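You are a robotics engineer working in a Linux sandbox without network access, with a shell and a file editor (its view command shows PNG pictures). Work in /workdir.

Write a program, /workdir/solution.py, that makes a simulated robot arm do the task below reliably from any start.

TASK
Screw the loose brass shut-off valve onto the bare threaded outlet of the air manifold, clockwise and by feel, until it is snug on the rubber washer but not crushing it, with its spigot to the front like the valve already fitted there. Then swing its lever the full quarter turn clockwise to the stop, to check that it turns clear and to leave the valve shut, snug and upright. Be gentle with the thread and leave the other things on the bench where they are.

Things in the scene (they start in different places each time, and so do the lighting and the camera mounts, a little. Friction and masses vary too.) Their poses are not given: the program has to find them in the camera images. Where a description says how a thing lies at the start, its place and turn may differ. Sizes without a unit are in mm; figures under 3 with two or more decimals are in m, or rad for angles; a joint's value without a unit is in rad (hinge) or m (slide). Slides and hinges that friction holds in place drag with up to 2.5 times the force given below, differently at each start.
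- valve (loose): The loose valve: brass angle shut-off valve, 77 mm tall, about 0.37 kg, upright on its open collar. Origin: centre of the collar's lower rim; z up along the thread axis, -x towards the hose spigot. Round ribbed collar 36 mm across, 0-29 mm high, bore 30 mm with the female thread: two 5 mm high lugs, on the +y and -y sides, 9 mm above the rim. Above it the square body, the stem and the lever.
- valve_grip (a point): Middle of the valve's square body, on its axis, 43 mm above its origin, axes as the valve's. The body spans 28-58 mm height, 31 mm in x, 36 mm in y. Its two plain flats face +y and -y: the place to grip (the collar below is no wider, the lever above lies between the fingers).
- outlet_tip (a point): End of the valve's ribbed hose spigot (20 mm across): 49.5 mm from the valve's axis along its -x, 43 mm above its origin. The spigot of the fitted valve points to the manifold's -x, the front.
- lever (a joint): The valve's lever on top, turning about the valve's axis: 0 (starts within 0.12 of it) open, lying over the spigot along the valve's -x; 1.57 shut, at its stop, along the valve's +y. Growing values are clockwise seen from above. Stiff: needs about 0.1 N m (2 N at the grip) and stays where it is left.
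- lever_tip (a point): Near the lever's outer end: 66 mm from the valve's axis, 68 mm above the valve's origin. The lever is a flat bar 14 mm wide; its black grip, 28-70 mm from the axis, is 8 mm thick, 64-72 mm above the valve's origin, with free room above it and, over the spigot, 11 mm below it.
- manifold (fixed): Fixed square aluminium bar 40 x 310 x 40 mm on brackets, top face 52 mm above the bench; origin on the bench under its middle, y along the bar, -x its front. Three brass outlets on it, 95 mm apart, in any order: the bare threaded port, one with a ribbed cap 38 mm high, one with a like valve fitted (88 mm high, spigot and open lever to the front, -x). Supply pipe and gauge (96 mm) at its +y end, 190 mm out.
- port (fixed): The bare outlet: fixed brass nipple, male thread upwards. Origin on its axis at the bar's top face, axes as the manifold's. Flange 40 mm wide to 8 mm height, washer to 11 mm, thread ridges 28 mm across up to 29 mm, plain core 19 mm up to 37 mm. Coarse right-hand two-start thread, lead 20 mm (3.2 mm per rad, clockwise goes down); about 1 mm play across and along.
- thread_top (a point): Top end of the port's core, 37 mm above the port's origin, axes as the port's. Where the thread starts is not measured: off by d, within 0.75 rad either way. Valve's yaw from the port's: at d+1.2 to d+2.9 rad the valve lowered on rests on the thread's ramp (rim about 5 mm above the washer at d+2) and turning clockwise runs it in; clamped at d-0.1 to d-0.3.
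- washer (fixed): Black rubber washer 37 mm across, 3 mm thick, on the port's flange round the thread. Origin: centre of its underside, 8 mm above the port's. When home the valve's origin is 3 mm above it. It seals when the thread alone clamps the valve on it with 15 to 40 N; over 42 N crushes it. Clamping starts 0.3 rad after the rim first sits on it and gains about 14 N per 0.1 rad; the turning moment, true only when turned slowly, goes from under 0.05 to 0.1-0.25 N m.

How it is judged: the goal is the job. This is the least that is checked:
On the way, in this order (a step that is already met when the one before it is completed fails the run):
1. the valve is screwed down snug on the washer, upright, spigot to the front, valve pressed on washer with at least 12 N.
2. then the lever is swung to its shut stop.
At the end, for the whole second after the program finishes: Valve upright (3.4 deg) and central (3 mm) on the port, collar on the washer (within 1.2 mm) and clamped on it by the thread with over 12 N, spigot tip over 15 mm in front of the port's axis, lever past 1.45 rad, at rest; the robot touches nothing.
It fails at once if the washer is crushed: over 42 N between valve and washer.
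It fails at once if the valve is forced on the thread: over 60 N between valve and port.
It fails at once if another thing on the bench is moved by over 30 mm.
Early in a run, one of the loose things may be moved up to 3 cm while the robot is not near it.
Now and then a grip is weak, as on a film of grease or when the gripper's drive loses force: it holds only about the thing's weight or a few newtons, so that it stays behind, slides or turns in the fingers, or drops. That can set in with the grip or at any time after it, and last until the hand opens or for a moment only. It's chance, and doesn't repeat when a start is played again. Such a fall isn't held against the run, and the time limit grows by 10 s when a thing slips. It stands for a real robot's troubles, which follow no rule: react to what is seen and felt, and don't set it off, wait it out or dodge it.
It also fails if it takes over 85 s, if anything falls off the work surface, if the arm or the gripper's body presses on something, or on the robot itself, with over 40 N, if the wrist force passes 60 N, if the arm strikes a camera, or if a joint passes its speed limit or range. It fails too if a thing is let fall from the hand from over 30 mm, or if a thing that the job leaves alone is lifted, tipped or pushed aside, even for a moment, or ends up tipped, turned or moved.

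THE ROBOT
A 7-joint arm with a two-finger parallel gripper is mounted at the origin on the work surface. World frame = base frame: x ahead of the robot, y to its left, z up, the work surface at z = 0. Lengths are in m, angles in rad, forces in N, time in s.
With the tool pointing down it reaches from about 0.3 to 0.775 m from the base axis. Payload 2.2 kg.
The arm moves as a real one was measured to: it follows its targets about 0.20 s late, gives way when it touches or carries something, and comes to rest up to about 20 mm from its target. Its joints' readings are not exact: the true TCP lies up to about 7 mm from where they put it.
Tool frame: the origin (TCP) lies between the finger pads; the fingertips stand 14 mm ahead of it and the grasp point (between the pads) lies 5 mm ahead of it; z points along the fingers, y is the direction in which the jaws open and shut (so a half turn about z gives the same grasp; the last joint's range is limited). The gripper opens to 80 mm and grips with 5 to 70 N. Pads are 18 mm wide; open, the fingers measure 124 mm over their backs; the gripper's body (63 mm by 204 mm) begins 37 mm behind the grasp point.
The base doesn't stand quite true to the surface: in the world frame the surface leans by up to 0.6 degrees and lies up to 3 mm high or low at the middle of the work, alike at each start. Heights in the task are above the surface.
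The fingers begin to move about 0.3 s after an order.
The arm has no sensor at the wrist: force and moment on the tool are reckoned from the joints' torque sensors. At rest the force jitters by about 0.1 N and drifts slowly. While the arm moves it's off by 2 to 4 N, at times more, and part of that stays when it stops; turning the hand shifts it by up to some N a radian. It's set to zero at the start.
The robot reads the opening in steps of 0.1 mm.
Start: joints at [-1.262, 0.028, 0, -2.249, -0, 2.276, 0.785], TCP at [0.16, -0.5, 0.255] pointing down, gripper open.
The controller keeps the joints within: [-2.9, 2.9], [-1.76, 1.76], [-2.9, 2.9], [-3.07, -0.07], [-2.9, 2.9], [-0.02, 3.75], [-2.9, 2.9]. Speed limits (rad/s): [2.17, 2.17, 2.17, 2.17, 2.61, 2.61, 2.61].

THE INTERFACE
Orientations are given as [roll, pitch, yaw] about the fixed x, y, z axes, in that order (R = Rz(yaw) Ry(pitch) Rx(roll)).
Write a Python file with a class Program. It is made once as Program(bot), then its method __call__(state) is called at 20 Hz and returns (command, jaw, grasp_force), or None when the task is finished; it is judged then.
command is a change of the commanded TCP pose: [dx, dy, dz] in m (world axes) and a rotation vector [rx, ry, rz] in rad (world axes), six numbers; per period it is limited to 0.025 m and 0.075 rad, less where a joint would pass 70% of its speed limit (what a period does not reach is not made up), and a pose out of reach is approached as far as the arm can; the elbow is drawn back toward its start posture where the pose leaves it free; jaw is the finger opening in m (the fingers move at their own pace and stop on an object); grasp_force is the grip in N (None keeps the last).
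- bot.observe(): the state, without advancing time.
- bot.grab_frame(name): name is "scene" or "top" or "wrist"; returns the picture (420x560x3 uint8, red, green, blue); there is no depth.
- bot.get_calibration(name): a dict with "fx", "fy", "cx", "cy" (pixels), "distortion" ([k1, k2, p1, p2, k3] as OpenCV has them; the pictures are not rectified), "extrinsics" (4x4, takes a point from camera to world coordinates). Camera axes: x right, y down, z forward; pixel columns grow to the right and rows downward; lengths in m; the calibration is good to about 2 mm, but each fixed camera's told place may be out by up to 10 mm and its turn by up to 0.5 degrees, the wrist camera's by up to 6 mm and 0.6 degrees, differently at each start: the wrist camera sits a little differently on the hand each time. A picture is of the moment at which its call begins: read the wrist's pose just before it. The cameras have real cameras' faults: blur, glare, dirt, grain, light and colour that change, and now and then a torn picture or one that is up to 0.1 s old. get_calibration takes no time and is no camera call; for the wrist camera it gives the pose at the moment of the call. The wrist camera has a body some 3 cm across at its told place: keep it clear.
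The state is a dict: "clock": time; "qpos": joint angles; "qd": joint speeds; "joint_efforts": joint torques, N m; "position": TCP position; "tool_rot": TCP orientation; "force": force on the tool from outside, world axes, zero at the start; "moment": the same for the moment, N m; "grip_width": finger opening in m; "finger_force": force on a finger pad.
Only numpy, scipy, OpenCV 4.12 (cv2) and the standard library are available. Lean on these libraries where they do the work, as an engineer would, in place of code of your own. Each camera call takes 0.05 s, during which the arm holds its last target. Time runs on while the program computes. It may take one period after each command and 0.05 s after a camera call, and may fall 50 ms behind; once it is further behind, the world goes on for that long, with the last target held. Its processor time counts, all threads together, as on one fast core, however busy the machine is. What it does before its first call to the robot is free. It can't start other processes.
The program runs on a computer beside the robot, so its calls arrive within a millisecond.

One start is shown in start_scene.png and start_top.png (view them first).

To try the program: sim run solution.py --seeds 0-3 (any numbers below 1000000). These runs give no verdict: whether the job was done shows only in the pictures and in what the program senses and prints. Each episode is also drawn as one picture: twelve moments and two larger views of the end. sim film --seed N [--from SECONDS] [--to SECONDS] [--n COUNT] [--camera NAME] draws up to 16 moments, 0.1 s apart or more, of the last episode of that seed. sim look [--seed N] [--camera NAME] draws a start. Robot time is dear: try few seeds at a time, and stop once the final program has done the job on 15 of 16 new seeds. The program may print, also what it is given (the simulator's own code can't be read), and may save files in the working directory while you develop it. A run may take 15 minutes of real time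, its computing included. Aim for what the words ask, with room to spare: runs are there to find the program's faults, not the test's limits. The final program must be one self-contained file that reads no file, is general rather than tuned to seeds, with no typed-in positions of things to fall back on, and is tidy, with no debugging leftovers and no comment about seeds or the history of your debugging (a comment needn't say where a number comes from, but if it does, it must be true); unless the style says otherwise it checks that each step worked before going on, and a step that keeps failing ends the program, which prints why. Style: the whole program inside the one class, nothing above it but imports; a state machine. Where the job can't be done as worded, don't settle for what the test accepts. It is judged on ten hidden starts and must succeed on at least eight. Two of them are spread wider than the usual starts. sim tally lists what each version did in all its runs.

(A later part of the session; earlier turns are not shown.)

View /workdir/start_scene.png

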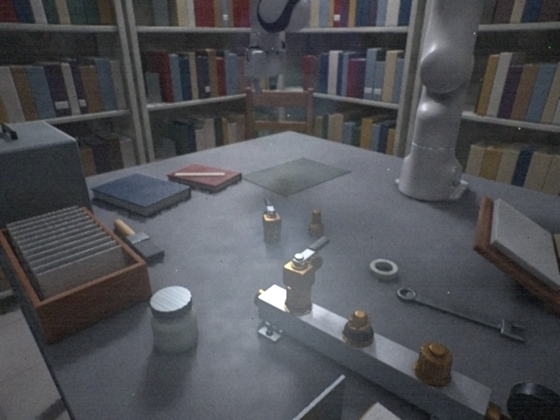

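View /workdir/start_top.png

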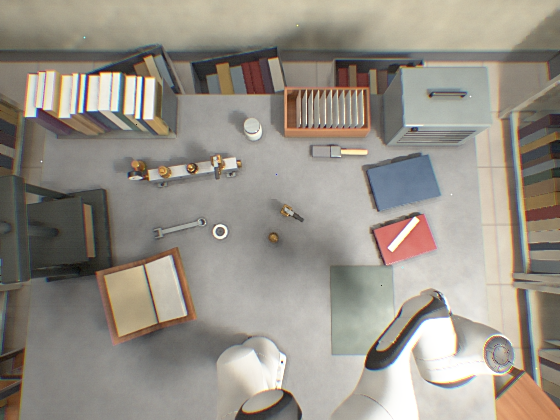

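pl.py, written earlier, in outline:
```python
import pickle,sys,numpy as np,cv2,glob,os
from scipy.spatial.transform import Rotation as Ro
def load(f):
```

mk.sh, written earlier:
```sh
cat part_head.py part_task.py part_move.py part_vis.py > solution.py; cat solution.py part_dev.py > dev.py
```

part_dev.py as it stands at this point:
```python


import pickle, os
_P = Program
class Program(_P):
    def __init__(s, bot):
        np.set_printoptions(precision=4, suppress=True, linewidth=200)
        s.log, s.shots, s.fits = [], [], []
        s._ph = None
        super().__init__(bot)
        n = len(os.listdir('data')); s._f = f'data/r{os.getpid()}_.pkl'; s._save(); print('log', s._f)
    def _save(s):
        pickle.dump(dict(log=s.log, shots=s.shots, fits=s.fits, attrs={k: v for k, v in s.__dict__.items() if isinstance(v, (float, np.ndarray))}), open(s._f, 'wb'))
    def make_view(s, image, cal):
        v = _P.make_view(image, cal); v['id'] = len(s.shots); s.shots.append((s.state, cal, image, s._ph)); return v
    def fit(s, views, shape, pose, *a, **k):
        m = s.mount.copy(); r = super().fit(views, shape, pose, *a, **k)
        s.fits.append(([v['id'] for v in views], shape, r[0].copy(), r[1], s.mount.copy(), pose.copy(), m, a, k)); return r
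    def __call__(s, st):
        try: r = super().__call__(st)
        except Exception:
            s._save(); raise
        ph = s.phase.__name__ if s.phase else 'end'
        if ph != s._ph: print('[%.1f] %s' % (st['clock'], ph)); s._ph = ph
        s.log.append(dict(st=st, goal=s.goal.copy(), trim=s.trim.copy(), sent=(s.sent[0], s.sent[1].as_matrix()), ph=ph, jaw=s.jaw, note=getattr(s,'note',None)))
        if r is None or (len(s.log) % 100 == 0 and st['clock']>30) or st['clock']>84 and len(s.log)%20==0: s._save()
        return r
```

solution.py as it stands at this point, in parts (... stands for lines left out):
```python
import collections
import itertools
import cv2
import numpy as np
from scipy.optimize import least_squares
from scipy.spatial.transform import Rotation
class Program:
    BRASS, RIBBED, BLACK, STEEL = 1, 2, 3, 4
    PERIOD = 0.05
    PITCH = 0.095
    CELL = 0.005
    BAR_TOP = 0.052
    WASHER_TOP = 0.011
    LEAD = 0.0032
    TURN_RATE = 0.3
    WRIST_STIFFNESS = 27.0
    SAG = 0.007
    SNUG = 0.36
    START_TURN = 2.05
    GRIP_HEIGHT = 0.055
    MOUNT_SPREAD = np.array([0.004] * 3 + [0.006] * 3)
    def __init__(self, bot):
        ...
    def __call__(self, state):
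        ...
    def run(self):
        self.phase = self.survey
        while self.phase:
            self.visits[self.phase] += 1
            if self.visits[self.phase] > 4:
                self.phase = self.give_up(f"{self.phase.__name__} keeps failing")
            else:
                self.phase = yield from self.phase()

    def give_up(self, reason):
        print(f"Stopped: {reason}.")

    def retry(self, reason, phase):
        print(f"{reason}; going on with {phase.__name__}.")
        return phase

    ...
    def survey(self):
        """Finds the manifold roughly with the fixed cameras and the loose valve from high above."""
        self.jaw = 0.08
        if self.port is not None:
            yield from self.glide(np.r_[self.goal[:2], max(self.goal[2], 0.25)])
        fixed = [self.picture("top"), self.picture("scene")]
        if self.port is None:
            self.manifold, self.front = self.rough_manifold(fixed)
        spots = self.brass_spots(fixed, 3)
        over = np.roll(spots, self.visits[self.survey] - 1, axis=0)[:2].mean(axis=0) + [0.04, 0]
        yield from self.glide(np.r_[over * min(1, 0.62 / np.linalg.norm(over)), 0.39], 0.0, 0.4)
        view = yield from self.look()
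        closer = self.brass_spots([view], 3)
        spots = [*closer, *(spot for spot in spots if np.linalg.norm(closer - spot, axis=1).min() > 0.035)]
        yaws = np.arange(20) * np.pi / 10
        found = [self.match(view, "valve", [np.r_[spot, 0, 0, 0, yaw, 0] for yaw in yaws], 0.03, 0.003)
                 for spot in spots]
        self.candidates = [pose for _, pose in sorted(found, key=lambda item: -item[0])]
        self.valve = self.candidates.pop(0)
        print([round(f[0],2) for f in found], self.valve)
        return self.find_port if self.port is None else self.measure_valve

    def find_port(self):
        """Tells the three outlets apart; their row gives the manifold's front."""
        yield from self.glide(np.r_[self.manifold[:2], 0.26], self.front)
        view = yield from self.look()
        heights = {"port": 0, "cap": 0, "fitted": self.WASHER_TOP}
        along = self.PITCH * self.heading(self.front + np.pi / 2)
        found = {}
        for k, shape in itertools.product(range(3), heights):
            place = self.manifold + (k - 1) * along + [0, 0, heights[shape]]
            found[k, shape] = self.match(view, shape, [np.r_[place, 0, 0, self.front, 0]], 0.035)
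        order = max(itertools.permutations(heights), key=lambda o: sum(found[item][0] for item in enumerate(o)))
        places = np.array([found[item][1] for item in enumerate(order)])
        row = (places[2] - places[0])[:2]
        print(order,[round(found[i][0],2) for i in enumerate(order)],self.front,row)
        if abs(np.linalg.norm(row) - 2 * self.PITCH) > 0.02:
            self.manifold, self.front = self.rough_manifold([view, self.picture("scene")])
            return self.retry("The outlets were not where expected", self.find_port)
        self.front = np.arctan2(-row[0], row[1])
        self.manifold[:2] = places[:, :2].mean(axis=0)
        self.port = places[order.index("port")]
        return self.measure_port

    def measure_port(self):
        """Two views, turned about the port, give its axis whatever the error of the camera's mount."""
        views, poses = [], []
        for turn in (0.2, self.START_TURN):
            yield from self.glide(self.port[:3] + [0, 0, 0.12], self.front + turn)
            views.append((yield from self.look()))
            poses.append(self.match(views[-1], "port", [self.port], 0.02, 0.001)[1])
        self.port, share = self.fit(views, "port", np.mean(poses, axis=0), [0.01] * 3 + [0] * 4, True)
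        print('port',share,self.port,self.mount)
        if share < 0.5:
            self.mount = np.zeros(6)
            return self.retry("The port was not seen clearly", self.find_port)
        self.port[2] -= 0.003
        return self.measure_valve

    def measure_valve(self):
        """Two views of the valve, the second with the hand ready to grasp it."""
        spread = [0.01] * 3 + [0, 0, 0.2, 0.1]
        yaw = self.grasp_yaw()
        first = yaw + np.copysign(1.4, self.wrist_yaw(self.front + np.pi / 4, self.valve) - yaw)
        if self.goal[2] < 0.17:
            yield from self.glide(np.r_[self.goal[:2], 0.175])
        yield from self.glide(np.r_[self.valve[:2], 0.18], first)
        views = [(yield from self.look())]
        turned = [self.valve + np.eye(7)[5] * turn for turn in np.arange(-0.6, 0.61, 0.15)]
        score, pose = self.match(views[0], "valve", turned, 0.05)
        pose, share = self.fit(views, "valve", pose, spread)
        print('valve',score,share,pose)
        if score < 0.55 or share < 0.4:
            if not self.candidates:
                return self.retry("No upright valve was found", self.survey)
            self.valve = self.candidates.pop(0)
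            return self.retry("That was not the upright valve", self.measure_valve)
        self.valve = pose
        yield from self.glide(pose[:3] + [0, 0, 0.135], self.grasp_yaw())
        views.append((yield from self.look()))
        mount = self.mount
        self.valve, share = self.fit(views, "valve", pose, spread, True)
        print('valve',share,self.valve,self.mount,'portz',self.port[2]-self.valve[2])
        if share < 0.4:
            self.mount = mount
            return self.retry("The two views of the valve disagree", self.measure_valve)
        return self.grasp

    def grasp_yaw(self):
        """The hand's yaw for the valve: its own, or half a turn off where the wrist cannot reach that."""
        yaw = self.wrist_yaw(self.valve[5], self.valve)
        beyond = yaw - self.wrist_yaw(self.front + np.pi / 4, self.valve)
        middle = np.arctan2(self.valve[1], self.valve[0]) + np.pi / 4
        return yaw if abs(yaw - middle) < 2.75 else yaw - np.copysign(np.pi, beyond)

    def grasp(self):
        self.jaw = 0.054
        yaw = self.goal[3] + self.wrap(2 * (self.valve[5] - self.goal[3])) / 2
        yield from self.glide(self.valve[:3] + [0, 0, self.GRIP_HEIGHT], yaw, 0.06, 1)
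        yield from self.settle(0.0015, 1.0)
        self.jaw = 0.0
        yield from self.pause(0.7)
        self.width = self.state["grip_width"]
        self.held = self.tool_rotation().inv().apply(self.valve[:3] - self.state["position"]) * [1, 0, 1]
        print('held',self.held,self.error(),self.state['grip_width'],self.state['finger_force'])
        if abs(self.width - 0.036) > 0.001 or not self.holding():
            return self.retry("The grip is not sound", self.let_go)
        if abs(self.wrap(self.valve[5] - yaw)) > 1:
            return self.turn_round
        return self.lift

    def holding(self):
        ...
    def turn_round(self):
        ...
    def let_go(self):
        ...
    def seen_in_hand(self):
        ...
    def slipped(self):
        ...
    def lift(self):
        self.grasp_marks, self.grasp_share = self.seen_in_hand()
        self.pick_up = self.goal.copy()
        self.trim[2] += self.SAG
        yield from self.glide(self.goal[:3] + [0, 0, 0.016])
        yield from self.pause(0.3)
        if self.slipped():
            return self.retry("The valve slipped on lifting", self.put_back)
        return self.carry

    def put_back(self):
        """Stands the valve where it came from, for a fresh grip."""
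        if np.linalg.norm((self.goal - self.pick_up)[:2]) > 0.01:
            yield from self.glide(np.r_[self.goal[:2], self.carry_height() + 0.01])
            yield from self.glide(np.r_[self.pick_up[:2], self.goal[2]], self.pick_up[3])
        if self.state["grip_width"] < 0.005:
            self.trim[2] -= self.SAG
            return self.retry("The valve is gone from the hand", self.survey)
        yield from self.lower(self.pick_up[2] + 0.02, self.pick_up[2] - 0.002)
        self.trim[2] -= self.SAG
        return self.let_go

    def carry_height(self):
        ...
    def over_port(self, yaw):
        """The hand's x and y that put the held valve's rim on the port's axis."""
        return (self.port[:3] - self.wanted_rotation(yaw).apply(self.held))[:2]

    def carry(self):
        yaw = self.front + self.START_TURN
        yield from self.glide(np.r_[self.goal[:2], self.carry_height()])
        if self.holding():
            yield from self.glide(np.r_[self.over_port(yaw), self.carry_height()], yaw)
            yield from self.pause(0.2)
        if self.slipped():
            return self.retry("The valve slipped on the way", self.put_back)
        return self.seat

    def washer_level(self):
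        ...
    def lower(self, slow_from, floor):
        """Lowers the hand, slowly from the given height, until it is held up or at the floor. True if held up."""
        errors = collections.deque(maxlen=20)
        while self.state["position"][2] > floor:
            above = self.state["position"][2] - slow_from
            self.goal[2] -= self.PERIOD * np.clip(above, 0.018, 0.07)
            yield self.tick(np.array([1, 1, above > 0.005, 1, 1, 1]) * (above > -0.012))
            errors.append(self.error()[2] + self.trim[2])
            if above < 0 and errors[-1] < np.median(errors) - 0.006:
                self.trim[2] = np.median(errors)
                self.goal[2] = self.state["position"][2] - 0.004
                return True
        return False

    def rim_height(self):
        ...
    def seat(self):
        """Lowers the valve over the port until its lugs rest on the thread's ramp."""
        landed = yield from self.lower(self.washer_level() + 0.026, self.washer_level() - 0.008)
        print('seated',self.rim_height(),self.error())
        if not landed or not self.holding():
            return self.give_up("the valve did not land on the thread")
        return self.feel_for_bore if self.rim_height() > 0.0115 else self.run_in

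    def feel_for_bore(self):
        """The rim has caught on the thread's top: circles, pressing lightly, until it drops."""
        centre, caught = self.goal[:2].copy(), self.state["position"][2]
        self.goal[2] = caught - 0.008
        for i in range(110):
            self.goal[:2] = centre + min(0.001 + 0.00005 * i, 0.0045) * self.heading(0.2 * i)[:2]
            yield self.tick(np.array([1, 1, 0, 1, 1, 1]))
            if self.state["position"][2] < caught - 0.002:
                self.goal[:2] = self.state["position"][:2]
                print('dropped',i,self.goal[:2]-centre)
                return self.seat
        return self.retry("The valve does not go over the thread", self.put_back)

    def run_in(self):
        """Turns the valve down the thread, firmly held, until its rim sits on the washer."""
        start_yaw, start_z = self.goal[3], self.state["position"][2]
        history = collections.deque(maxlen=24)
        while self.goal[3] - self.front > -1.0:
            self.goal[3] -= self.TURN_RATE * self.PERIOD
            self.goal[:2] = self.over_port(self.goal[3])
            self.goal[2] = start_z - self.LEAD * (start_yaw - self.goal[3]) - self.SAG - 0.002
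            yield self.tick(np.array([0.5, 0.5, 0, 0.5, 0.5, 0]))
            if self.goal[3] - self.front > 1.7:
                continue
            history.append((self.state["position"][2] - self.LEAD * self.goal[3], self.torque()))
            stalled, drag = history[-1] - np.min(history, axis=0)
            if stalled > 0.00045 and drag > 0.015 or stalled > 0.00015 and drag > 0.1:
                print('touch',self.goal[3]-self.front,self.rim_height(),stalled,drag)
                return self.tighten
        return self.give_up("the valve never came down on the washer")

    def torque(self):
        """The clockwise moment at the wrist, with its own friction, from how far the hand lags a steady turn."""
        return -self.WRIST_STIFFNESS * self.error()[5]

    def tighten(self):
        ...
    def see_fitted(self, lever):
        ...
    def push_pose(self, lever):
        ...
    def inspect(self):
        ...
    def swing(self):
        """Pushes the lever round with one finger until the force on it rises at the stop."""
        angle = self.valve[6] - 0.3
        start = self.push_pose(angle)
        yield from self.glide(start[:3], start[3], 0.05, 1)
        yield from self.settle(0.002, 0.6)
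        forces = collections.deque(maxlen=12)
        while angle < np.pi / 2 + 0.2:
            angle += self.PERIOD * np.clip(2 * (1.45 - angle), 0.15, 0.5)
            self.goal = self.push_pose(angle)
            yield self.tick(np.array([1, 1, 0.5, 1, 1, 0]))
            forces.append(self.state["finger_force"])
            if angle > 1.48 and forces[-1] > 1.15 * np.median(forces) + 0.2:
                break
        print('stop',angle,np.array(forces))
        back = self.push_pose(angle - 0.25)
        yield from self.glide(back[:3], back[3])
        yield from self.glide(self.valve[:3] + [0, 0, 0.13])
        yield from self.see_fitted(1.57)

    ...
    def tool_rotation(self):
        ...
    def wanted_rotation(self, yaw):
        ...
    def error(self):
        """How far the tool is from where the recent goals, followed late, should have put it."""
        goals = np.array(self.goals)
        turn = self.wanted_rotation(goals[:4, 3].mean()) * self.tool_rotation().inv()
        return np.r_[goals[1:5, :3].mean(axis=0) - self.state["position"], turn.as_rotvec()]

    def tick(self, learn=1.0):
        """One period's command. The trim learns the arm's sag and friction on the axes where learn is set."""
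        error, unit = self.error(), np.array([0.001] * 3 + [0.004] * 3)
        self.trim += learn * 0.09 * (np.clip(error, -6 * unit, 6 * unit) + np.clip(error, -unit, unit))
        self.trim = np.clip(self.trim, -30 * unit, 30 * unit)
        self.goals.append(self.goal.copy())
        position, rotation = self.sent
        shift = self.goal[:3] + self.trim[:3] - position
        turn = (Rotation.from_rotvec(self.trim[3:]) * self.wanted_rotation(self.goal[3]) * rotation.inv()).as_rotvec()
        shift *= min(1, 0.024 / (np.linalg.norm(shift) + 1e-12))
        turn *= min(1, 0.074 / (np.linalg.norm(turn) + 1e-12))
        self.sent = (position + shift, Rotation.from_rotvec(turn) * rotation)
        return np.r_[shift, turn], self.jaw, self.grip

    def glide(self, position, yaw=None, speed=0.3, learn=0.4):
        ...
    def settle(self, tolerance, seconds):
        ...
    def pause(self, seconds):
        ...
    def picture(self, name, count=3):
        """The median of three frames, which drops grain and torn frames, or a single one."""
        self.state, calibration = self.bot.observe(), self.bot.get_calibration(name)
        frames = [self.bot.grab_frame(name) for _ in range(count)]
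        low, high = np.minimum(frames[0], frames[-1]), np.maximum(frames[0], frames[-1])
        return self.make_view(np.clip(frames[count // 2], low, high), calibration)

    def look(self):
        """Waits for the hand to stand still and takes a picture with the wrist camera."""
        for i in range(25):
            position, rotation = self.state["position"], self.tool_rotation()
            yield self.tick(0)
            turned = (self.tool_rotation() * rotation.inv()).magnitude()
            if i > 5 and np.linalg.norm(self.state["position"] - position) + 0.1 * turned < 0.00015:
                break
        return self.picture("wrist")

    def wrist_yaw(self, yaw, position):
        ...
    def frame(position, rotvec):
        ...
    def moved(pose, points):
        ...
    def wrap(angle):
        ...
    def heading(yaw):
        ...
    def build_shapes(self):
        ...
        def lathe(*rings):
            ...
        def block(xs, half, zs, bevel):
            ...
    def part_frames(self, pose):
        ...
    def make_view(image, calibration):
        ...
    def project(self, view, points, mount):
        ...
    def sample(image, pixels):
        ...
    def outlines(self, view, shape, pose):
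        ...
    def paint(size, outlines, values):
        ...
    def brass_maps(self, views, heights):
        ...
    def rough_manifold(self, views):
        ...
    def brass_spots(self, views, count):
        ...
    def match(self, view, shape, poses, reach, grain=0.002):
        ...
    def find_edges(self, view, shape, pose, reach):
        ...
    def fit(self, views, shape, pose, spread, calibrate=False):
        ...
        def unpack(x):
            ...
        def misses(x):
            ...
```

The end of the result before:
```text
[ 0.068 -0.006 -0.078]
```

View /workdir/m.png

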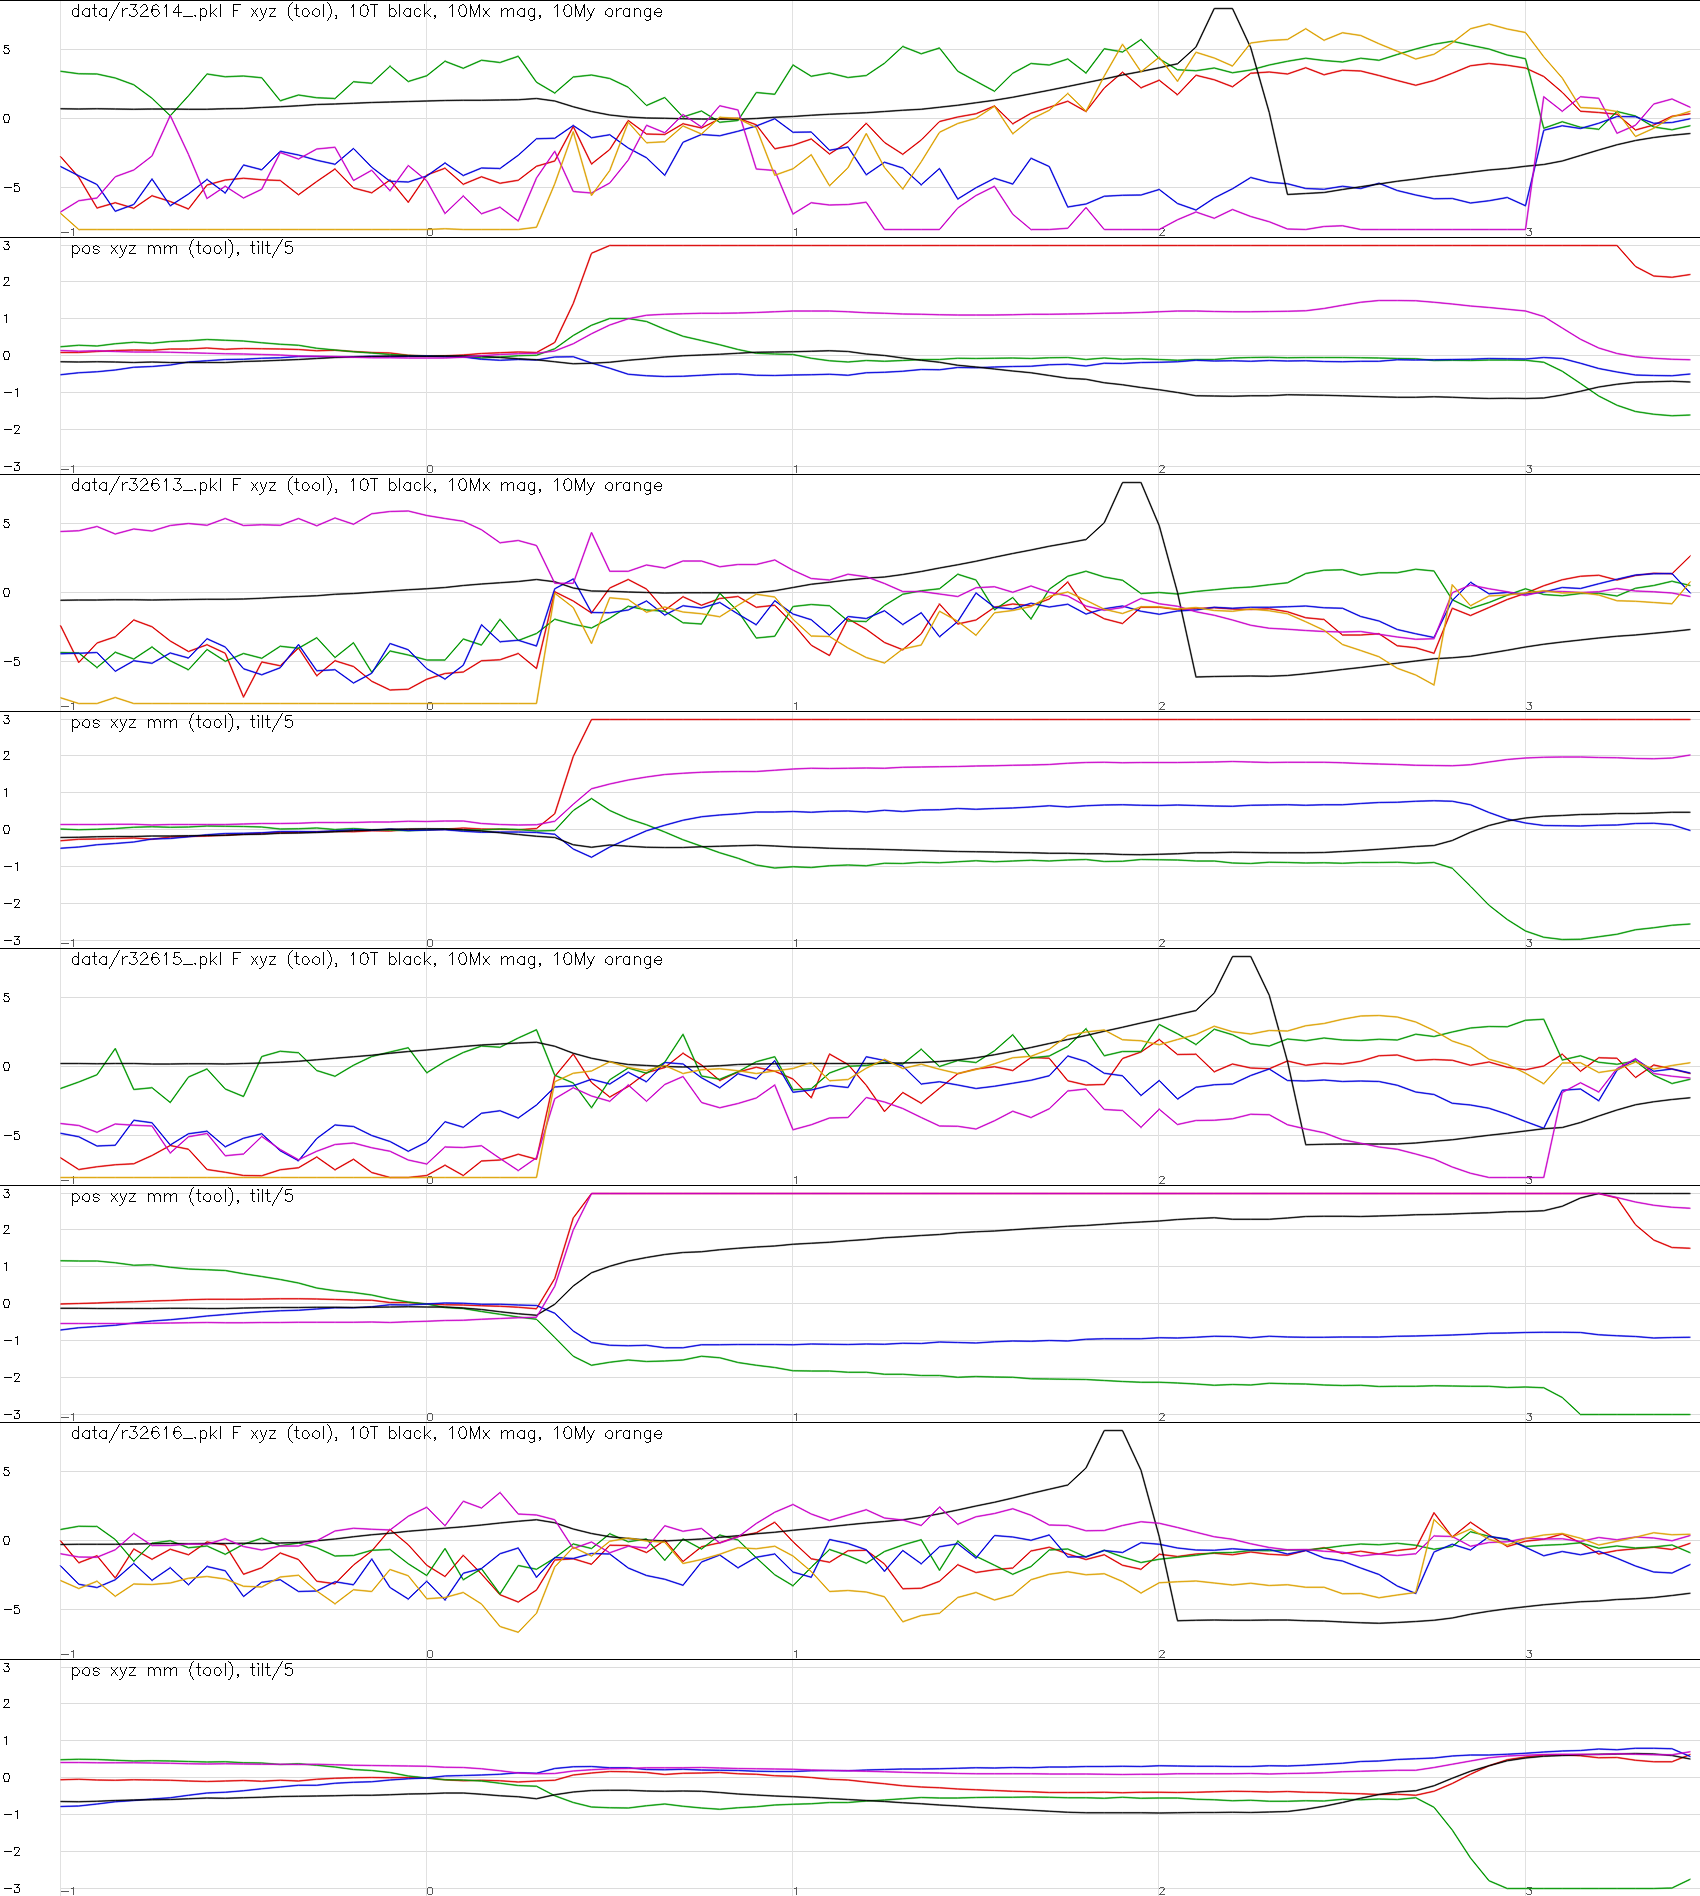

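```bash
cd /workdir && python3 - <<'E'
from pl import *
for f in ['data/r32614_.pkl','data/r32613_.pkl','data/r32615_.pkl','data/r32616_.pkl']:
    d=load(f); m=d['ph']=='swing'; print(d['finger_force'][m][::2].round(1))
E
cp part_task.py old_task.py; cp part_head.py old_head.py; cp part_move.py old_move.py
cat > part_head.py <<'E'
import collections
import itertools

import cv2
import numpy as np
from scipy.optimize import least_squares
from scipy.spatial.transform import Rotation


class Program:
    """Screws the loose valve onto the manifold's bare port and shuts its lever.

    A state machine: each state is a generator that yields one command per period and returns the next state.

        survey > find_port > measure_port > measure_valve > grasp > lift > carry > seat > run_in
               > slacken > tighten > inspect > swing > confirm

    The other states are detours and recoveries. A thing's pose is [x, y, z, lean x, lean y, yaw, lever];
    the hand's goal is [x, y, z, yaw], pointing down.
    """

    BRASS, RIBBED, BLACK, STEEL = 1, 2, 3, 4
    PERIOD = 0.05
    TRIES = 5                   # visits to one state before the program gives up
    SPACING = 0.095             # between the outlets
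    BAR_TOP = 0.052
    WASHER_TOP = 0.011          # above the bar
    LEAD = 0.0032               # of the thread, m per rad
    START_TURN = 2.05           # yaw from the port's that lands on the ramp wherever the thread starts
    GRIP_HEIGHT = 0.055         # of the TCP above the valve's rim
    SAG = 0.007                 # of the arm under the valve's weight
    SLACK = 0.004               # of the jaws when they serve as a spanner
    TURN_RATE = 0.3             # on the thread, rad/s
    WRIST_STIFFNESS = 27.0      # N m per rad of lag in yaw
    SNUG_TURN = 0.175           # past the start of clamping: about 25 N at 140 N per rad
    SNUG_TORQUE = (0.28, 0.42)  # least and most at which tightening stops, N m
    CELL = 0.005                # of the search grid over the bench
    MOUNT_SPREAD = np.array([0.004] * 3 + [0.006] * 3)  # likely error of the wrist camera's told pose

    def __init__(self, bot):
        cv2.setNumThreads(1)
        self.shapes = self.build_shapes()
        self.bot = bot
        self.state = bot.observe()
        self.goal = np.r_[self.state["position"], self.state["tool_rot"][2]]
        self.goals = collections.deque([self.goal.copy()] * 7, maxlen=7)
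        self.sent = (np.array(self.state["position"]), self.tool_rotation())
        self.trim = np.zeros(6)
        self.jaw, self.grip = 0.08, 50.0
        self.mount = np.zeros(6)
        self.manifold = self.front = self.port = self.valve = self.candidates = None
        self.width = self.held = self.as_grasped = self.pick_up = None
        self.idle_torque = self.snug_torque = None
        self.phase = self.survey
        self.visits = collections.Counter()
        self.steps = self.run()

    def __call__(self, state):
        self.state = state
        return next(self.steps, None)

    def run(self):
        while self.phase:
            self.visits[self.phase] += 1
            if self.visits[self.phase] > self.TRIES:
                self.phase = self.give_up(f"{self.phase.__name__} keeps failing")
            else:
                self.phase = yield from self.phase()

    @staticmethod
    def give_up(reason):
        print(f"Stopped: {reason}.")

    @staticmethod
    def retry(reason, phase):
        print(f"{reason}; going on with {phase.__name__}.")
        return phase

E
cat > part_task.py <<'E'
    # ------------------------------------------------------------------ states: finding

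    def survey(self):
        """Finds the manifold roughly with the fixed cameras and the loose valve from high above."""
        self.jaw = 0.08
        if self.port is not None:
            yield from self.glide(np.r_[self.goal[:2], max(self.goal[2], 0.25)])
        fixed = [self.picture("top"), self.picture("scene")]
        if self.port is None:
            self.manifold, self.front = self.rough_manifold(fixed)
        spots = self.brass_spots(fixed, 3)
        over = np.roll(spots, self.visits[self.survey] - 1, axis=0)[:2].mean(axis=0) + [0.04, 0]
        yield from self.glide(np.r_[over * min(1, 0.62 / np.linalg.norm(over)), 0.39], 0.0, 0.4)
        view = yield from self.look()
        closer = self.brass_spots([view], 3)
        spots = [*closer, *(spot for spot in spots if np.linalg.norm(closer - spot, axis=1).min() > 0.035)]
        yaws = np.arange(20) * np.pi / 10
        found = [self.match(view, "valve", [np.r_[spot, 0, 0, 0, yaw, 0] for yaw in yaws], 0.03, 0.003)
                 for spot in spots]
        self.valve, *self.candidates = [pose for _, pose in sorted(found, key=lambda item: -item[0])[:2]]
        return self.find_port if self.port is None else self.measure_valve

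    def find_port(self):
        """Tells the three outlets apart; their row gives the manifold's front."""
        yield from self.glide(np.r_[self.manifold[:2], 0.26], self.front)
        view = yield from self.look()
        heights = {"port": 0, "cap": 0, "fitted": self.WASHER_TOP}
        along = self.SPACING * self.heading(self.front + np.pi / 2)
        found = {}
        for k, shape in itertools.product(range(3), heights):
            place = self.manifold + (k - 1) * along + [0, 0, heights[shape]]
            found[k, shape] = self.match(view, shape, [np.r_[place, 0, 0, self.front, 0]], 0.035)
        order = max(itertools.permutations(heights), key=lambda o: sum(found[item][0] for item in enumerate(o)))
        places = np.array([found[item][1] for item in enumerate(order)])
        row = (places[2] - places[0])[:2]
        if abs(np.linalg.norm(row) - 2 * self.SPACING) > 0.02:
            self.manifold, self.front = self.rough_manifold([view, self.picture("scene")])
            return self.retry("The outlets were not where expected", self.find_port)
        self.front = np.arctan2(-row[0], row[1])
        self.manifold[:2] = places[:, :2].mean(axis=0)
        self.port = places[order.index("port")]
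        return self.measure_port

    def measure_port(self):
        """Two views, turned about the port, give its axis whatever the error of the camera's mount."""
        views, poses = [], []
        for turn in (0.2, self.START_TURN):
            yield from self.glide(self.port[:3] + [0, 0, 0.12], self.front + turn)
            views.append((yield from self.look()))
            poses.append(self.match(views[-1], "port", [self.port], 0.02, 0.001)[1])
        self.port, share = self.fit(views, "port", np.mean(poses, axis=0), [0.01] * 3 + [0] * 4, True)
        if share < 0.5:
            self.mount = np.zeros(6)
            return self.retry("The port was not seen clearly", self.find_port)
        self.port[2] -= 0.003  # the fit sees the port higher than the hand feels it
        return self.measure_valve

    def measure_valve(self):
        """Two views of the valve, the second with the hand ready to grasp it."""
        spread = [0.01] * 3 + [0, 0, 0.2, 0.1]
        yaw = self.grasp_yaw()
        if self.goal[2] < 0.17:
            yield from self.glide(np.r_[self.goal[:2], 0.175])
        yield from self.glide(np.r_[self.valve[:2], 0.18], yaw + np.copysign(1.4, self.middle_yaw() - yaw))
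        views = [(yield from self.look())]
        for doubt in (0.6, np.pi):
            turned = [self.valve + np.eye(7)[5] * turn for turn in np.arange(-doubt, doubt + 0.01, 0.15)]
            score, pose = self.match(views[0], "valve", turned, 0.05)
            if score > 0.75:
                break
        pose, share = self.fit(views, "valve", pose, spread)
        if score < 0.55 or share < 0.4:
            if not self.candidates:
                return self.retry("No upright valve was found", self.survey)
            self.valve = self.candidates.pop()
            return self.retry("That was not the upright valve", self.measure_valve)
        self.valve = pose
        yield from self.glide(pose[:3] + [0, 0, 0.135], self.grasp_yaw())
        views.append((yield from self.look()))
        mount = self.mount
        self.valve, both = self.fit(views, "valve", pose, spread, True)
        if both < 0.6 * share:
            self.mount = mount
            return self.retry("The two views of the valve disagree", self.measure_valve)
        return self.grasp

    # ------------------------------------------------------------------ states: fetching

    def grasp(self):
        """Closes on the body's flats."""
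        self.jaw = 0.054
        yaw = self.goal[3] + self.wrap(2 * (self.valve[5] - self.goal[3])) / 2
        yield from self.glide(self.valve[:3] + [0, 0, self.GRIP_HEIGHT], yaw, 0.06, 1)
        yield from self.settle(0.0015, 1.0)
        self.jaw = 0.0
        yield from self.pause(0.7)
        self.width = self.state["grip_width"]
        self.held = self.tool_rotation().inv().apply(self.valve[:3] - self.state["position"]) * [1, 0, 1]
        if abs(self.width - 0.036) > 0.001 or not self.holding():
            return self.retry("The grip is not sound", self.let_go)
        return self.turn_round if abs(self.wrap(self.valve[5] - yaw)) > 1 else self.lift

    def turn_round(self):
        """Turns the valve, just above the bench, to a yaw at which the wrist can grasp it from behind."""
        turn = np.copysign(0.8, self.middle_yaw() - self.goal[3])
        self.valve[5] -= turn
        yield from self.glide(self.goal[:3] + [0, 0, self.SAG])
        yield from self.glide(self.goal[:3], self.goal[3] - turn, learn=0)
        yield from self.glide(self.goal[:3] - [0, 0, self.SAG], learn=0)
        yield from self.pause(0.2)
        return self.let_go

    def let_go(self):
        """Leaves the valve standing on the bench."""
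        self.jaw = 0.06
        yield from self.pause(0.5)
        yield from self.glide(np.r_[self.goal[:2], 0.175])
        self.jaw = 0.08
        return self.measure_valve

    def lift(self):
        """Lifts the valve off the bench and checks that it came along."""
        self.as_grasped = self.see_in_hand()
        self.pick_up = self.goal.copy()
        self.trim[2] += self.SAG
        yield from self.glide(self.goal[:3] + [0, 0, 0.016])
        yield from self.pause(0.3)
        return self.retry("The valve slipped on lifting", self.put_back) if self.slipped() else self.carry

    def carry(self):
        """Takes the valve over the port, above the fitted one, turned for the thread's ramp."""
        yaw = self.front + self.START_TURN
        yield from self.glide(np.r_[self.goal[:2], self.carry_height()])
        if self.holding():
            yield from self.glide(np.r_[self.over_port(yaw), self.carry_height()], yaw)
            yield from self.pause(0.2)
        return self.retry("The valve slipped on the way", self.put_back) if self.slipped() else self.seat

    def put_back(self):
        """Stands the valve where it came from, for a fresh grip."""
        if self.state["grip_width"] > 0.005 and np.linalg.norm((self.goal - self.pick_up)[:2]) > 0.01:
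            yield from self.glide(np.r_[self.goal[:2], self.carry_height() + 0.01], speed=0.15)
            yield from self.glide(np.r_[self.pick_up[:2], self.goal[2]], self.pick_up[3])
        if self.state["grip_width"] < 0.005:
            self.trim[2] -= self.SAG
            return self.retry("The valve is gone from the hand", self.survey)
        yield from self.lower(self.pick_up[2] + 0.03, self.pick_up[2] - 0.002)
        self.trim[2] -= self.SAG
        return self.let_go

    # ------------------------------------------------------------------ states: screwing on

    def seat(self):
        """Lowers the valve over the port until its lugs rest on the thread's ramp."""
        landed = yield from self.lower(self.washer_level() + 0.026, self.washer_level() - 0.008)
        if not landed or not self.holding():
            return self.retry("The valve did not land on the thread", self.put_back)
        return self.feel_for_bore if self.state["position"][2] > self.washer_level() + 0.013 else self.run_in

    def feel_for_bore(self):
        """The rim has caught on top of the thread: circles, pressing lightly, until it drops."""
        centre, caught = self.goal[:2].copy(), self.state["position"][2]
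        self.goal[2] = caught - 0.008
        for i in range(110):
            self.goal[:2] = centre + min(0.001 + 0.00005 * i, 0.0045) * self.heading(0.2 * i)[:2]
            yield self.tick(np.array([1, 1, 0, 1, 1, 1]))
            if self.state["position"][2] < caught - 0.002:
                self.goal[:2] = self.state["position"][:2]
                self.port[:2] += self.goal[:2] - centre
                return self.seat
        return self.retry("The valve does not go over the thread", self.put_back)

    def run_in(self):
        """Turns the valve down the thread, firmly held, until its rim sits on the washer."""
        start_yaw, start_z = self.goal[3], self.state["position"][2]
        history = collections.deque(maxlen=24)
        while self.goal[3] > self.front - 1.0 and self.state["grip_width"] > self.width - 0.002:
            self.port[:2] -= 0.03 * self.error()[:2]  # give way to the thread
            self.goal[3] -= self.TURN_RATE * self.PERIOD
            self.goal[:2] = self.over_port(self.goal[3])
            self.goal[2] = start_z - self.LEAD * (start_yaw - self.goal[3]) - self.SAG - 0.002
            yield self.tick(np.array([0.5, 0.5, 0, 0.5, 0.5, 0]))
            if start_yaw - self.goal[3] < 0.35:
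                continue
            history.append((self.state["position"][2] - self.LEAD * self.goal[3], self.torque()))
            stall, drag = history[-1] - np.min(history, axis=0)
            pried = self.state["grip_width"] > self.width + 0.001
            if stall > 0.00045 and drag > 0.015 or stall > 0.00015 and drag > 0.1 or drag > 0.2 or pried:
                self.idle_torque = self.torque() - drag
                z = self.state["position"][2]
                if z < start_z - 0.0015 and z < self.washer_level() + 0.005:
                    return self.slacken
                break
        return self.retry("The valve does not run down the thread", self.back_out)

    def back_out(self):
        """Unscrews the valve to where it was put on."""
        yaw = self.front + self.START_TURN
        height = self.state["position"][2] + self.LEAD * (yaw - self.goal[3])
        self.goal[2] = self.state["position"][2]
        yield from self.glide(np.r_[self.over_port(yaw), height], yaw, 0.003, 0)
        yield from self.pause(0.3)
        return self.put_back

    def slacken(self):
        """Eases the jaws, so that the valve lies flat on the washer and the arm loses its strain."""
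        self.stop_turning()
        self.jaw = self.width + self.SLACK
        self.goal[:3] = self.state["position"]
        self.trim[2] -= self.SAG
        self.valve[:3] = self.state["position"] + self.tool_rotation().apply(self.held)
        yield from self.pause(0.4)
        yield from self.settle(0.0008, 1.2, np.array([1, 1, 1, 1, 1, 0]))
        return self.tighten

    def tighten(self):
        """Turns with the slack jaws as a spanner until the valve is snug.

        The moment rises in step with the clamping force, so the moment over its slope is the turn made since
        clamping began, whatever the friction."""
        step, torques = self.TURN_RATE * self.PERIOD, []
        while self.goal[3] > self.front - 1.5 and self.state["grip_width"] < self.jaw + 0.001:
            self.goal[3] -= step
            yield self.tick(0)
            torques.append(self.torque())
            if len(torques) > 16:
                self.idle_torque = min(self.idle_torque, torques[-1])
                torque, slope = torques[-1] - self.idle_torque, (torques[-1] - torques[-5]) / (4 * step)
                if torque > np.clip(self.SNUG_TURN * slope, *self.SNUG_TORQUE):
                    self.snug_torque = torque
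                    break
        self.stop_turning()
        self.valve[5] = self.goal[3] + min((self.state["grip_width"] - self.width) / 0.017, 0.4)
        self.jaw = 0.08
        yield from self.pause(0.8)
        return self.inspect

    def inspect(self):
        """Rises clear and looks at the valve on the port."""
        yield from self.glide(self.valve[:3] + [0, 0, 0.105])
        start = self.push_pose(self.valve[6] - 0.3)
        yield from self.glide(start[:3] + [0, 0, 0.035], start[3])
        if not (yield from self.see_on_port()):
            return self.retry("The valve was not seen standing on the port", self.inspect)
        if abs(self.valve[5] - self.front) > 1.2:
            return self.give_up("the valve has turned past the front without coming snug")
        return self.swing if self.snug_torque else self.retry("The jaws gave way", self.take_hold)

    def take_hold(self):
        """Puts the slack jaws round the valve's body again."""
        self.jaw = 0.054
        yield from self.glide(self.valve[:3] + [0, 0, 0.105], self.valve[5])
        yield from self.glide(self.valve[:3] + [0, 0, self.GRIP_HEIGHT], speed=0.06, learn=1)
        yield from self.settle(0.001, 1.0)
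        self.jaw = self.width + self.SLACK
        yield from self.pause(0.6)
        return self.tighten

    # ------------------------------------------------------------------ states: shutting

    def swing(self):
        """Pushes the lever round with one finger until the force on it rises at the stop."""
        angle = self.valve[6] - 0.3
        start = self.push_pose(angle)
        yield from self.glide(start[:3], start[3], 0.05, 1)
        yield from self.settle(0.002, 0.6)
        forces = collections.deque(maxlen=12)
        while angle < np.pi / 2 + 0.2:
            angle += self.PERIOD * np.clip(2 * (1.45 - angle), 0.15, 0.5)
            self.goal = self.push_pose(angle)
            yield self.tick(np.array([1, 1, 0.5, 1, 1, 0]))
            forces.append(self.state["finger_force"])
            usual = np.median(forces)
            if usual > 3.5 or angle > 1.48 and forces[-1] > 1.15 * usual + 0.3:
                break
        back = self.push_pose(angle - 0.25)
        yield from self.glide(back[:3], back[3])
        yield from self.glide(self.valve[:3] + [0, 0, 0.13])
        return self.confirm

    def confirm(self):
        """Checks that the lever is shut and that the valve has stayed as it was."""
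        yaw = self.valve[5]
        if not (yield from self.see_on_port()):
            return self.retry("The valve was not seen standing on the port", self.confirm)
        if self.valve[6] < 1.47:
            return self.retry("The lever is short of its stop", self.inspect)
        if abs(self.valve[5] - yaw) > 0.12:
            return self.give_up("the valve turned with its lever, so it may not be snug")
        print(f"Done: snug at {self.snug_torque:.2f} N m, spigot {self.valve[5] - self.front:+.2f} rad from the "
              f"front, lever at {self.valve[6]:.2f} rad.")
        return None

    # ------------------------------------------------------------------ the valve and the hand

    def middle_yaw(self):
        """The hand's yaw over the loose valve with the last joint in the middle of its range."""
        return np.arctan2(self.valve[1], self.valve[0]) + np.pi / 4

    def grasp_yaw(self):
        """The hand's yaw for the valve: its own, or half a turn off where the wrist cannot reach that."""
        turn = self.wrap(self.valve[5] - self.middle_yaw())
        return self.middle_yaw() + (turn if abs(turn) < 2.75 else turn - np.copysign(np.pi, turn))

    def holding(self):
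        return abs(self.state["grip_width"] - self.width) < 0.0006 and self.state["finger_force"] > 0.5 * self.grip

    def see_in_hand(self):
        """The pixel at which the wrist camera sees the held valve's rim, and how well its outline fits."""
        view = self.picture("wrist", 1)
        rotation, yaw = self.tool_rotation(), self.state["tool_rot"][2]
        lean = (rotation * self.pointing_down(yaw).inv()).as_rotvec()
        start = np.r_[self.state["position"] + rotation.apply(self.held), lean[:2], yaw, self.valve[6]]
        pose, share = self.fit([view], "valve", start, [0.001] * 3 + [0.04, 0.04, 0, 0])
        rim = self.moved(self.part_frames(pose)[0], np.array([[0.018, 0, 0]]))
        return self.project(view, rim, self.mount), share

    def slipped(self):
        (rim, share), (rim_before, share_before) = self.see_in_hand(), self.as_grasped
        return not self.holding() or abs(rim - rim_before).max() > 4 or share < 0.5 * share_before

    def see_on_port(self):
        """Measures the valve on the port, and its lever. True if it is seen there, upright."""
        view = yield from self.look()
        poses = [np.r_[self.valve[:6], lever] for lever in np.arange(-0.24, 1.85, 0.08)]
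        pose = self.match(view, "fitted", poses, 0.004)[1]
        pose, share = self.fit([view], "fitted", pose, [0.003] * 3 + [0, 0, 0.1, 0.1])
        if share > 0.35:
            self.valve = pose
        return share > 0.35

    def carry_height(self):
        return self.port[2] + 0.105 + self.GRIP_HEIGHT

    def washer_level(self):
        """The hand's height with the held valve's rim on the washer, from the port's height and the bench's."""
        return (self.port[2] + self.valve[2] + self.BAR_TOP) / 2 + self.WASHER_TOP + self.held[2]

    def over_port(self, yaw):
        """The hand's x and y that put the held valve's rim on the port's axis."""
        return (self.port[:3] - self.pointing_down(yaw).apply(self.held))[:2]

    def push_pose(self, lever):
        """The hand's goal with the side of one open finger against the lever's grip."""
        along = self.valve[5] + np.pi - lever
        place = self.valve[:3] + 0.009 * self.heading(along) + 0.020 * self.heading(along + np.pi / 2)
        return np.r_[place + [0, 0, 0.075], along - np.pi / 2 - 0.12]

E
cat > part_move.py <<'E'
    # ------------------------------------------------------------------ arm

    def tool_rotation(self):
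        return Rotation.from_euler("xyz", self.state["tool_rot"])

    @staticmethod
    def pointing_down(yaw):
        return Rotation.from_euler("xyz", [np.pi, 0, yaw])

    def error(self):
        """How far the tool is from where the recent goals, followed late, should have put it."""
        goals = np.array(self.goals)
        turn = self.pointing_down(goals[:4, 3].mean()) * self.tool_rotation().inv()
        return np.r_[goals[1:5, :3].mean(axis=0) - self.state["position"], turn.as_rotvec()]

    def torque(self):
        """The clockwise moment at the wrist, with its own friction, from how far the hand lags a steady turn."""
        return -self.WRIST_STIFFNESS * (self.error()[5] + self.trim[5])

    def tick(self, learn=1.0):
        """One period's command. The trim learns the arm's sag and friction on the axes where learn is set."""
        error, unit = self.error(), np.array([0.001] * 3 + [0.004] * 3)
        self.trim += learn * 0.09 * (np.clip(error, -6 * unit, 6 * unit) + np.clip(error, -unit, unit))
        self.trim = np.clip(self.trim, -30 * unit, 30 * unit)
        self.goals.append(self.goal.copy())
        position, rotation = self.sent
        shift = self.goal[:3] + self.trim[:3] - position
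        turn = (Rotation.from_rotvec(self.trim[3:]) * self.pointing_down(self.goal[3]) * rotation.inv()).as_rotvec()
        shift *= min(1, 0.024 / (np.linalg.norm(shift) + 1e-12))
        turn *= min(1, 0.074 / (np.linalg.norm(turn) + 1e-12))
        self.sent = (position + shift, Rotation.from_rotvec(turn) * rotation)
        return np.r_[shift, turn], self.jaw, self.grip

    def glide(self, position, yaw=None, speed=0.3, learn=0.4):
        """Moves the goal along a straight line, easing in and out."""
        start, end = self.goal.copy(), np.r_[position, self.goal[3] if yaw is None else yaw]
        distance, angle = np.linalg.norm((end - start)[:3]), abs(end[3] - start[3])
        seconds = max(distance / speed + min(0.55, 2.5 * np.sqrt(distance)), angle / 1.35 + min(0.55, angle))
        count = max(int(seconds / self.PERIOD), 2)
        rate = np.minimum(11, np.minimum(np.arange(1, count + 1), np.arange(count, 0, -1)))
        for share in np.cumsum(rate) / rate.sum():
            self.goal = start + share * (end - start)
            yield self.tick(learn)

    def lower(self, slow_from, floor):
        """Lowers the hand, slowly from the given height, until it is held up or at the floor. True if held up."""
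        errors = collections.deque(maxlen=20)
        while self.state["position"][2] > floor and self.goal[2] > floor - 0.02:
            above = self.state["position"][2] - slow_from
            self.goal[2] -= self.PERIOD * np.clip(above, 0.018, 0.07)
            yield self.tick(np.array([1, 1, above > 0.005, 1, 1, 1]) * (above > -0.012))
            errors.append(self.error()[2] + self.trim[2])
            if above < 0 and errors[-1] < np.median(errors) - 0.006:
                self.trim[2] = np.median(errors)
                self.goal[2] = self.state["position"][2] - 0.004
                return True
        return False

    def stop_turning(self):
        """Takes the commanded yaw back to the hand's, so that it does not run on."""
        self.goal[3] += self.wrap(self.state["tool_rot"][2] - self.goal[3]) - self.trim[5]

    def settle(self, tolerance, seconds, learn=1.0):
        """Waits, at most for the given time, until the hand is at its goal."""
        calm = 0
        for i in range(int(seconds / self.PERIOD)):
            yield self.tick(learn)
            error = abs(self.error()) * learn
            calm = calm + 1 if i > 4 and error[:3].max() < tolerance and error[3:].max() < 8 * tolerance else 0
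            if calm > 2:
                return

    def pause(self, seconds):
        for _ in range(round(seconds / self.PERIOD)):
            yield self.tick(0)

    def picture(self, name, count=3):
        """The median of three frames, which drops grain and torn frames, or a single one."""
        self.state, calibration = self.bot.observe(), self.bot.get_calibration(name)
        frames = [self.bot.grab_frame(name) for _ in range(count)]
        low, high = np.minimum(frames[0], frames[-1]), np.maximum(frames[0], frames[-1])
        return self.make_view(np.clip(frames[count // 2], low, high), calibration)

    def look(self):
        """Waits for the hand to stand still and takes a picture with the wrist camera."""
        for i in range(25):
            position, rotation = self.state["position"], self.tool_rotation()
            yield self.tick(0)
            turned = (self.tool_rotation() * rotation.inv()).magnitude()
            if i > 5 and np.linalg.norm(self.state["position"] - position) + 0.1 * turned < 0.00015:
                break
        return self.picture("wrist")

E
sed -i 's/self.PITCH/self.SPACING/g' part_vis.py
python3 - <<'E'
s=open('/workdir/part_dev.py').read()
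s=s.replace("pose.copy(), m, a, k)); return r","pose.copy(), m, a, k)); print('   fit',shape,len(views),round(r[1],2),r[0]); return r\n    def match(s, view, shape, *a):\n        r = super().match(view, shape, *a)\n        if shape == 'valve' or s._ph in ('inspect','swing','confirm'): print('   match',shape,round(r[0],2),r[1][[0,1,5,6]])\n        return r\n    def see_in_hand(s):\n        r = super().see_in_hand(); print('   inhand', r); return r")
s=s.replace("print('[%.1f] %s' % (st['clock'], ph)); s._ph = ph","print('[%.1f] %s' % (st['clock'], ph), ('rim %.1f yaw %.2f' % (1000*(st['position'][2]-s.washer_level()), s.goal[3]-s.front)) if ph in ('run_in','feel_for_bore','back_out') else ''); s._ph = ph")
open('/workdir/part_dev.py','w').write(s)
E
sh mk.sh; python3 -m pyflakes solution.py; python3 -c "import ast;ast.parse(open('dev.py').read())"; awk 'length>120' solution.py
```

```text
[0.  0.  0.  0.  0.  0.  0.  0.  0.  0.  0.  0.  0.  0.  0.  0.  0.  0.  0.  0.  0.  0.  0.  0.  0.  2.1 2.2 2.1 2.1 2.1 2.1 2.1 2.  2.  2.  2.  2.  2.  2.  1.9 1.9 1.9 1.9 1.9 1.8 1.8 1.8 1.8 1.8 1.8 1.8 1.8 1.8 1.8
 1.8 1.8 1.8 1.8 1.8 1.8 1.8 1.8 1.8 1.8 1.8 2.5 2.5 1.8 0.4 0.  0.5 0.4 0.8 1.4 2.  0.  0.  0.  0.  0.  0.  0.  0. ]
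[0.  0.  0.  0.  0.  0.  0.  0.  0.  0.  0.  0.  0.  0.  0.  0.  0.  0.  0.  0.  0.  0.  0.  0.  0.  0.  1.3 1.6 1.6 1.7 1.6 1.5 1.4 1.4 1.3 1.3 1.3 1.2 1.2 1.2 1.2 1.2 1.2 1.2 1.2 1.2 1.2 1.2 1.2 1.2 1.2 1.2 1.2 1.2
 1.2 1.3 1.3 1.3 1.3 1.3 1.3 1.3 1.3 1.2 1.2 1.2 1.2 1.2 1.2 1.2 2.  2.3 2.1 0.3 0.  0.  0.  0.6 1.4 0.  0.  0.  0.  0.  0.  0. ]
[0.  0.  0.  0.  0.  0.  0.  0.  0.  0.  0.  0.  0.  0.  0.  0.  0.  0.  0.  0.  0.  0.  0.  0.  0.  1.7 1.9 1.9 1.9 1.9 1.8 1.8 1.8 1.8 1.8 1.7 1.7 1.7 1.6 1.6 1.6 1.6 1.5 1.5 1.5 1.5 1.4 1.4 1.4 1.4 1.4 1.4 1.4 1.4
 1.4 1.4 1.4 1.4 1.4 1.4 1.4 1.4 1.4 1.4 1.4 1.4 1.8 2.1 1.9 0.7 0.  0.  0.  0.  0.  1.4 1.9 0.  0.  0.  0.  0.  0.  0. ]
[0.  0.  0.  0.  0.  0.  0.  0.  0.  0.  0.  0.  0.  0.  0.  0.  0.  0.  0.  0.  0.  0.  0.  0.  0.  1.5 1.4 1.4 1.4 1.4 1.4 1.4 1.4 1.4 1.4 1.4 1.4 1.4 1.4 1.4 1.4 1.4 1.4 1.4 1.4 1.4 1.4 1.5 1.4 1.4 1.5 1.5 1.5 1.5
 1.5 1.5 1.6 1.6 1.6 1.6 1.6 1.6 1.6 1.6 1.6 1.6 1.6 1.6 2.7 2.8 1.7 0.  0.  0.  0.  0.  0.  0.  0.  0.  0.  0.  0. ]
```

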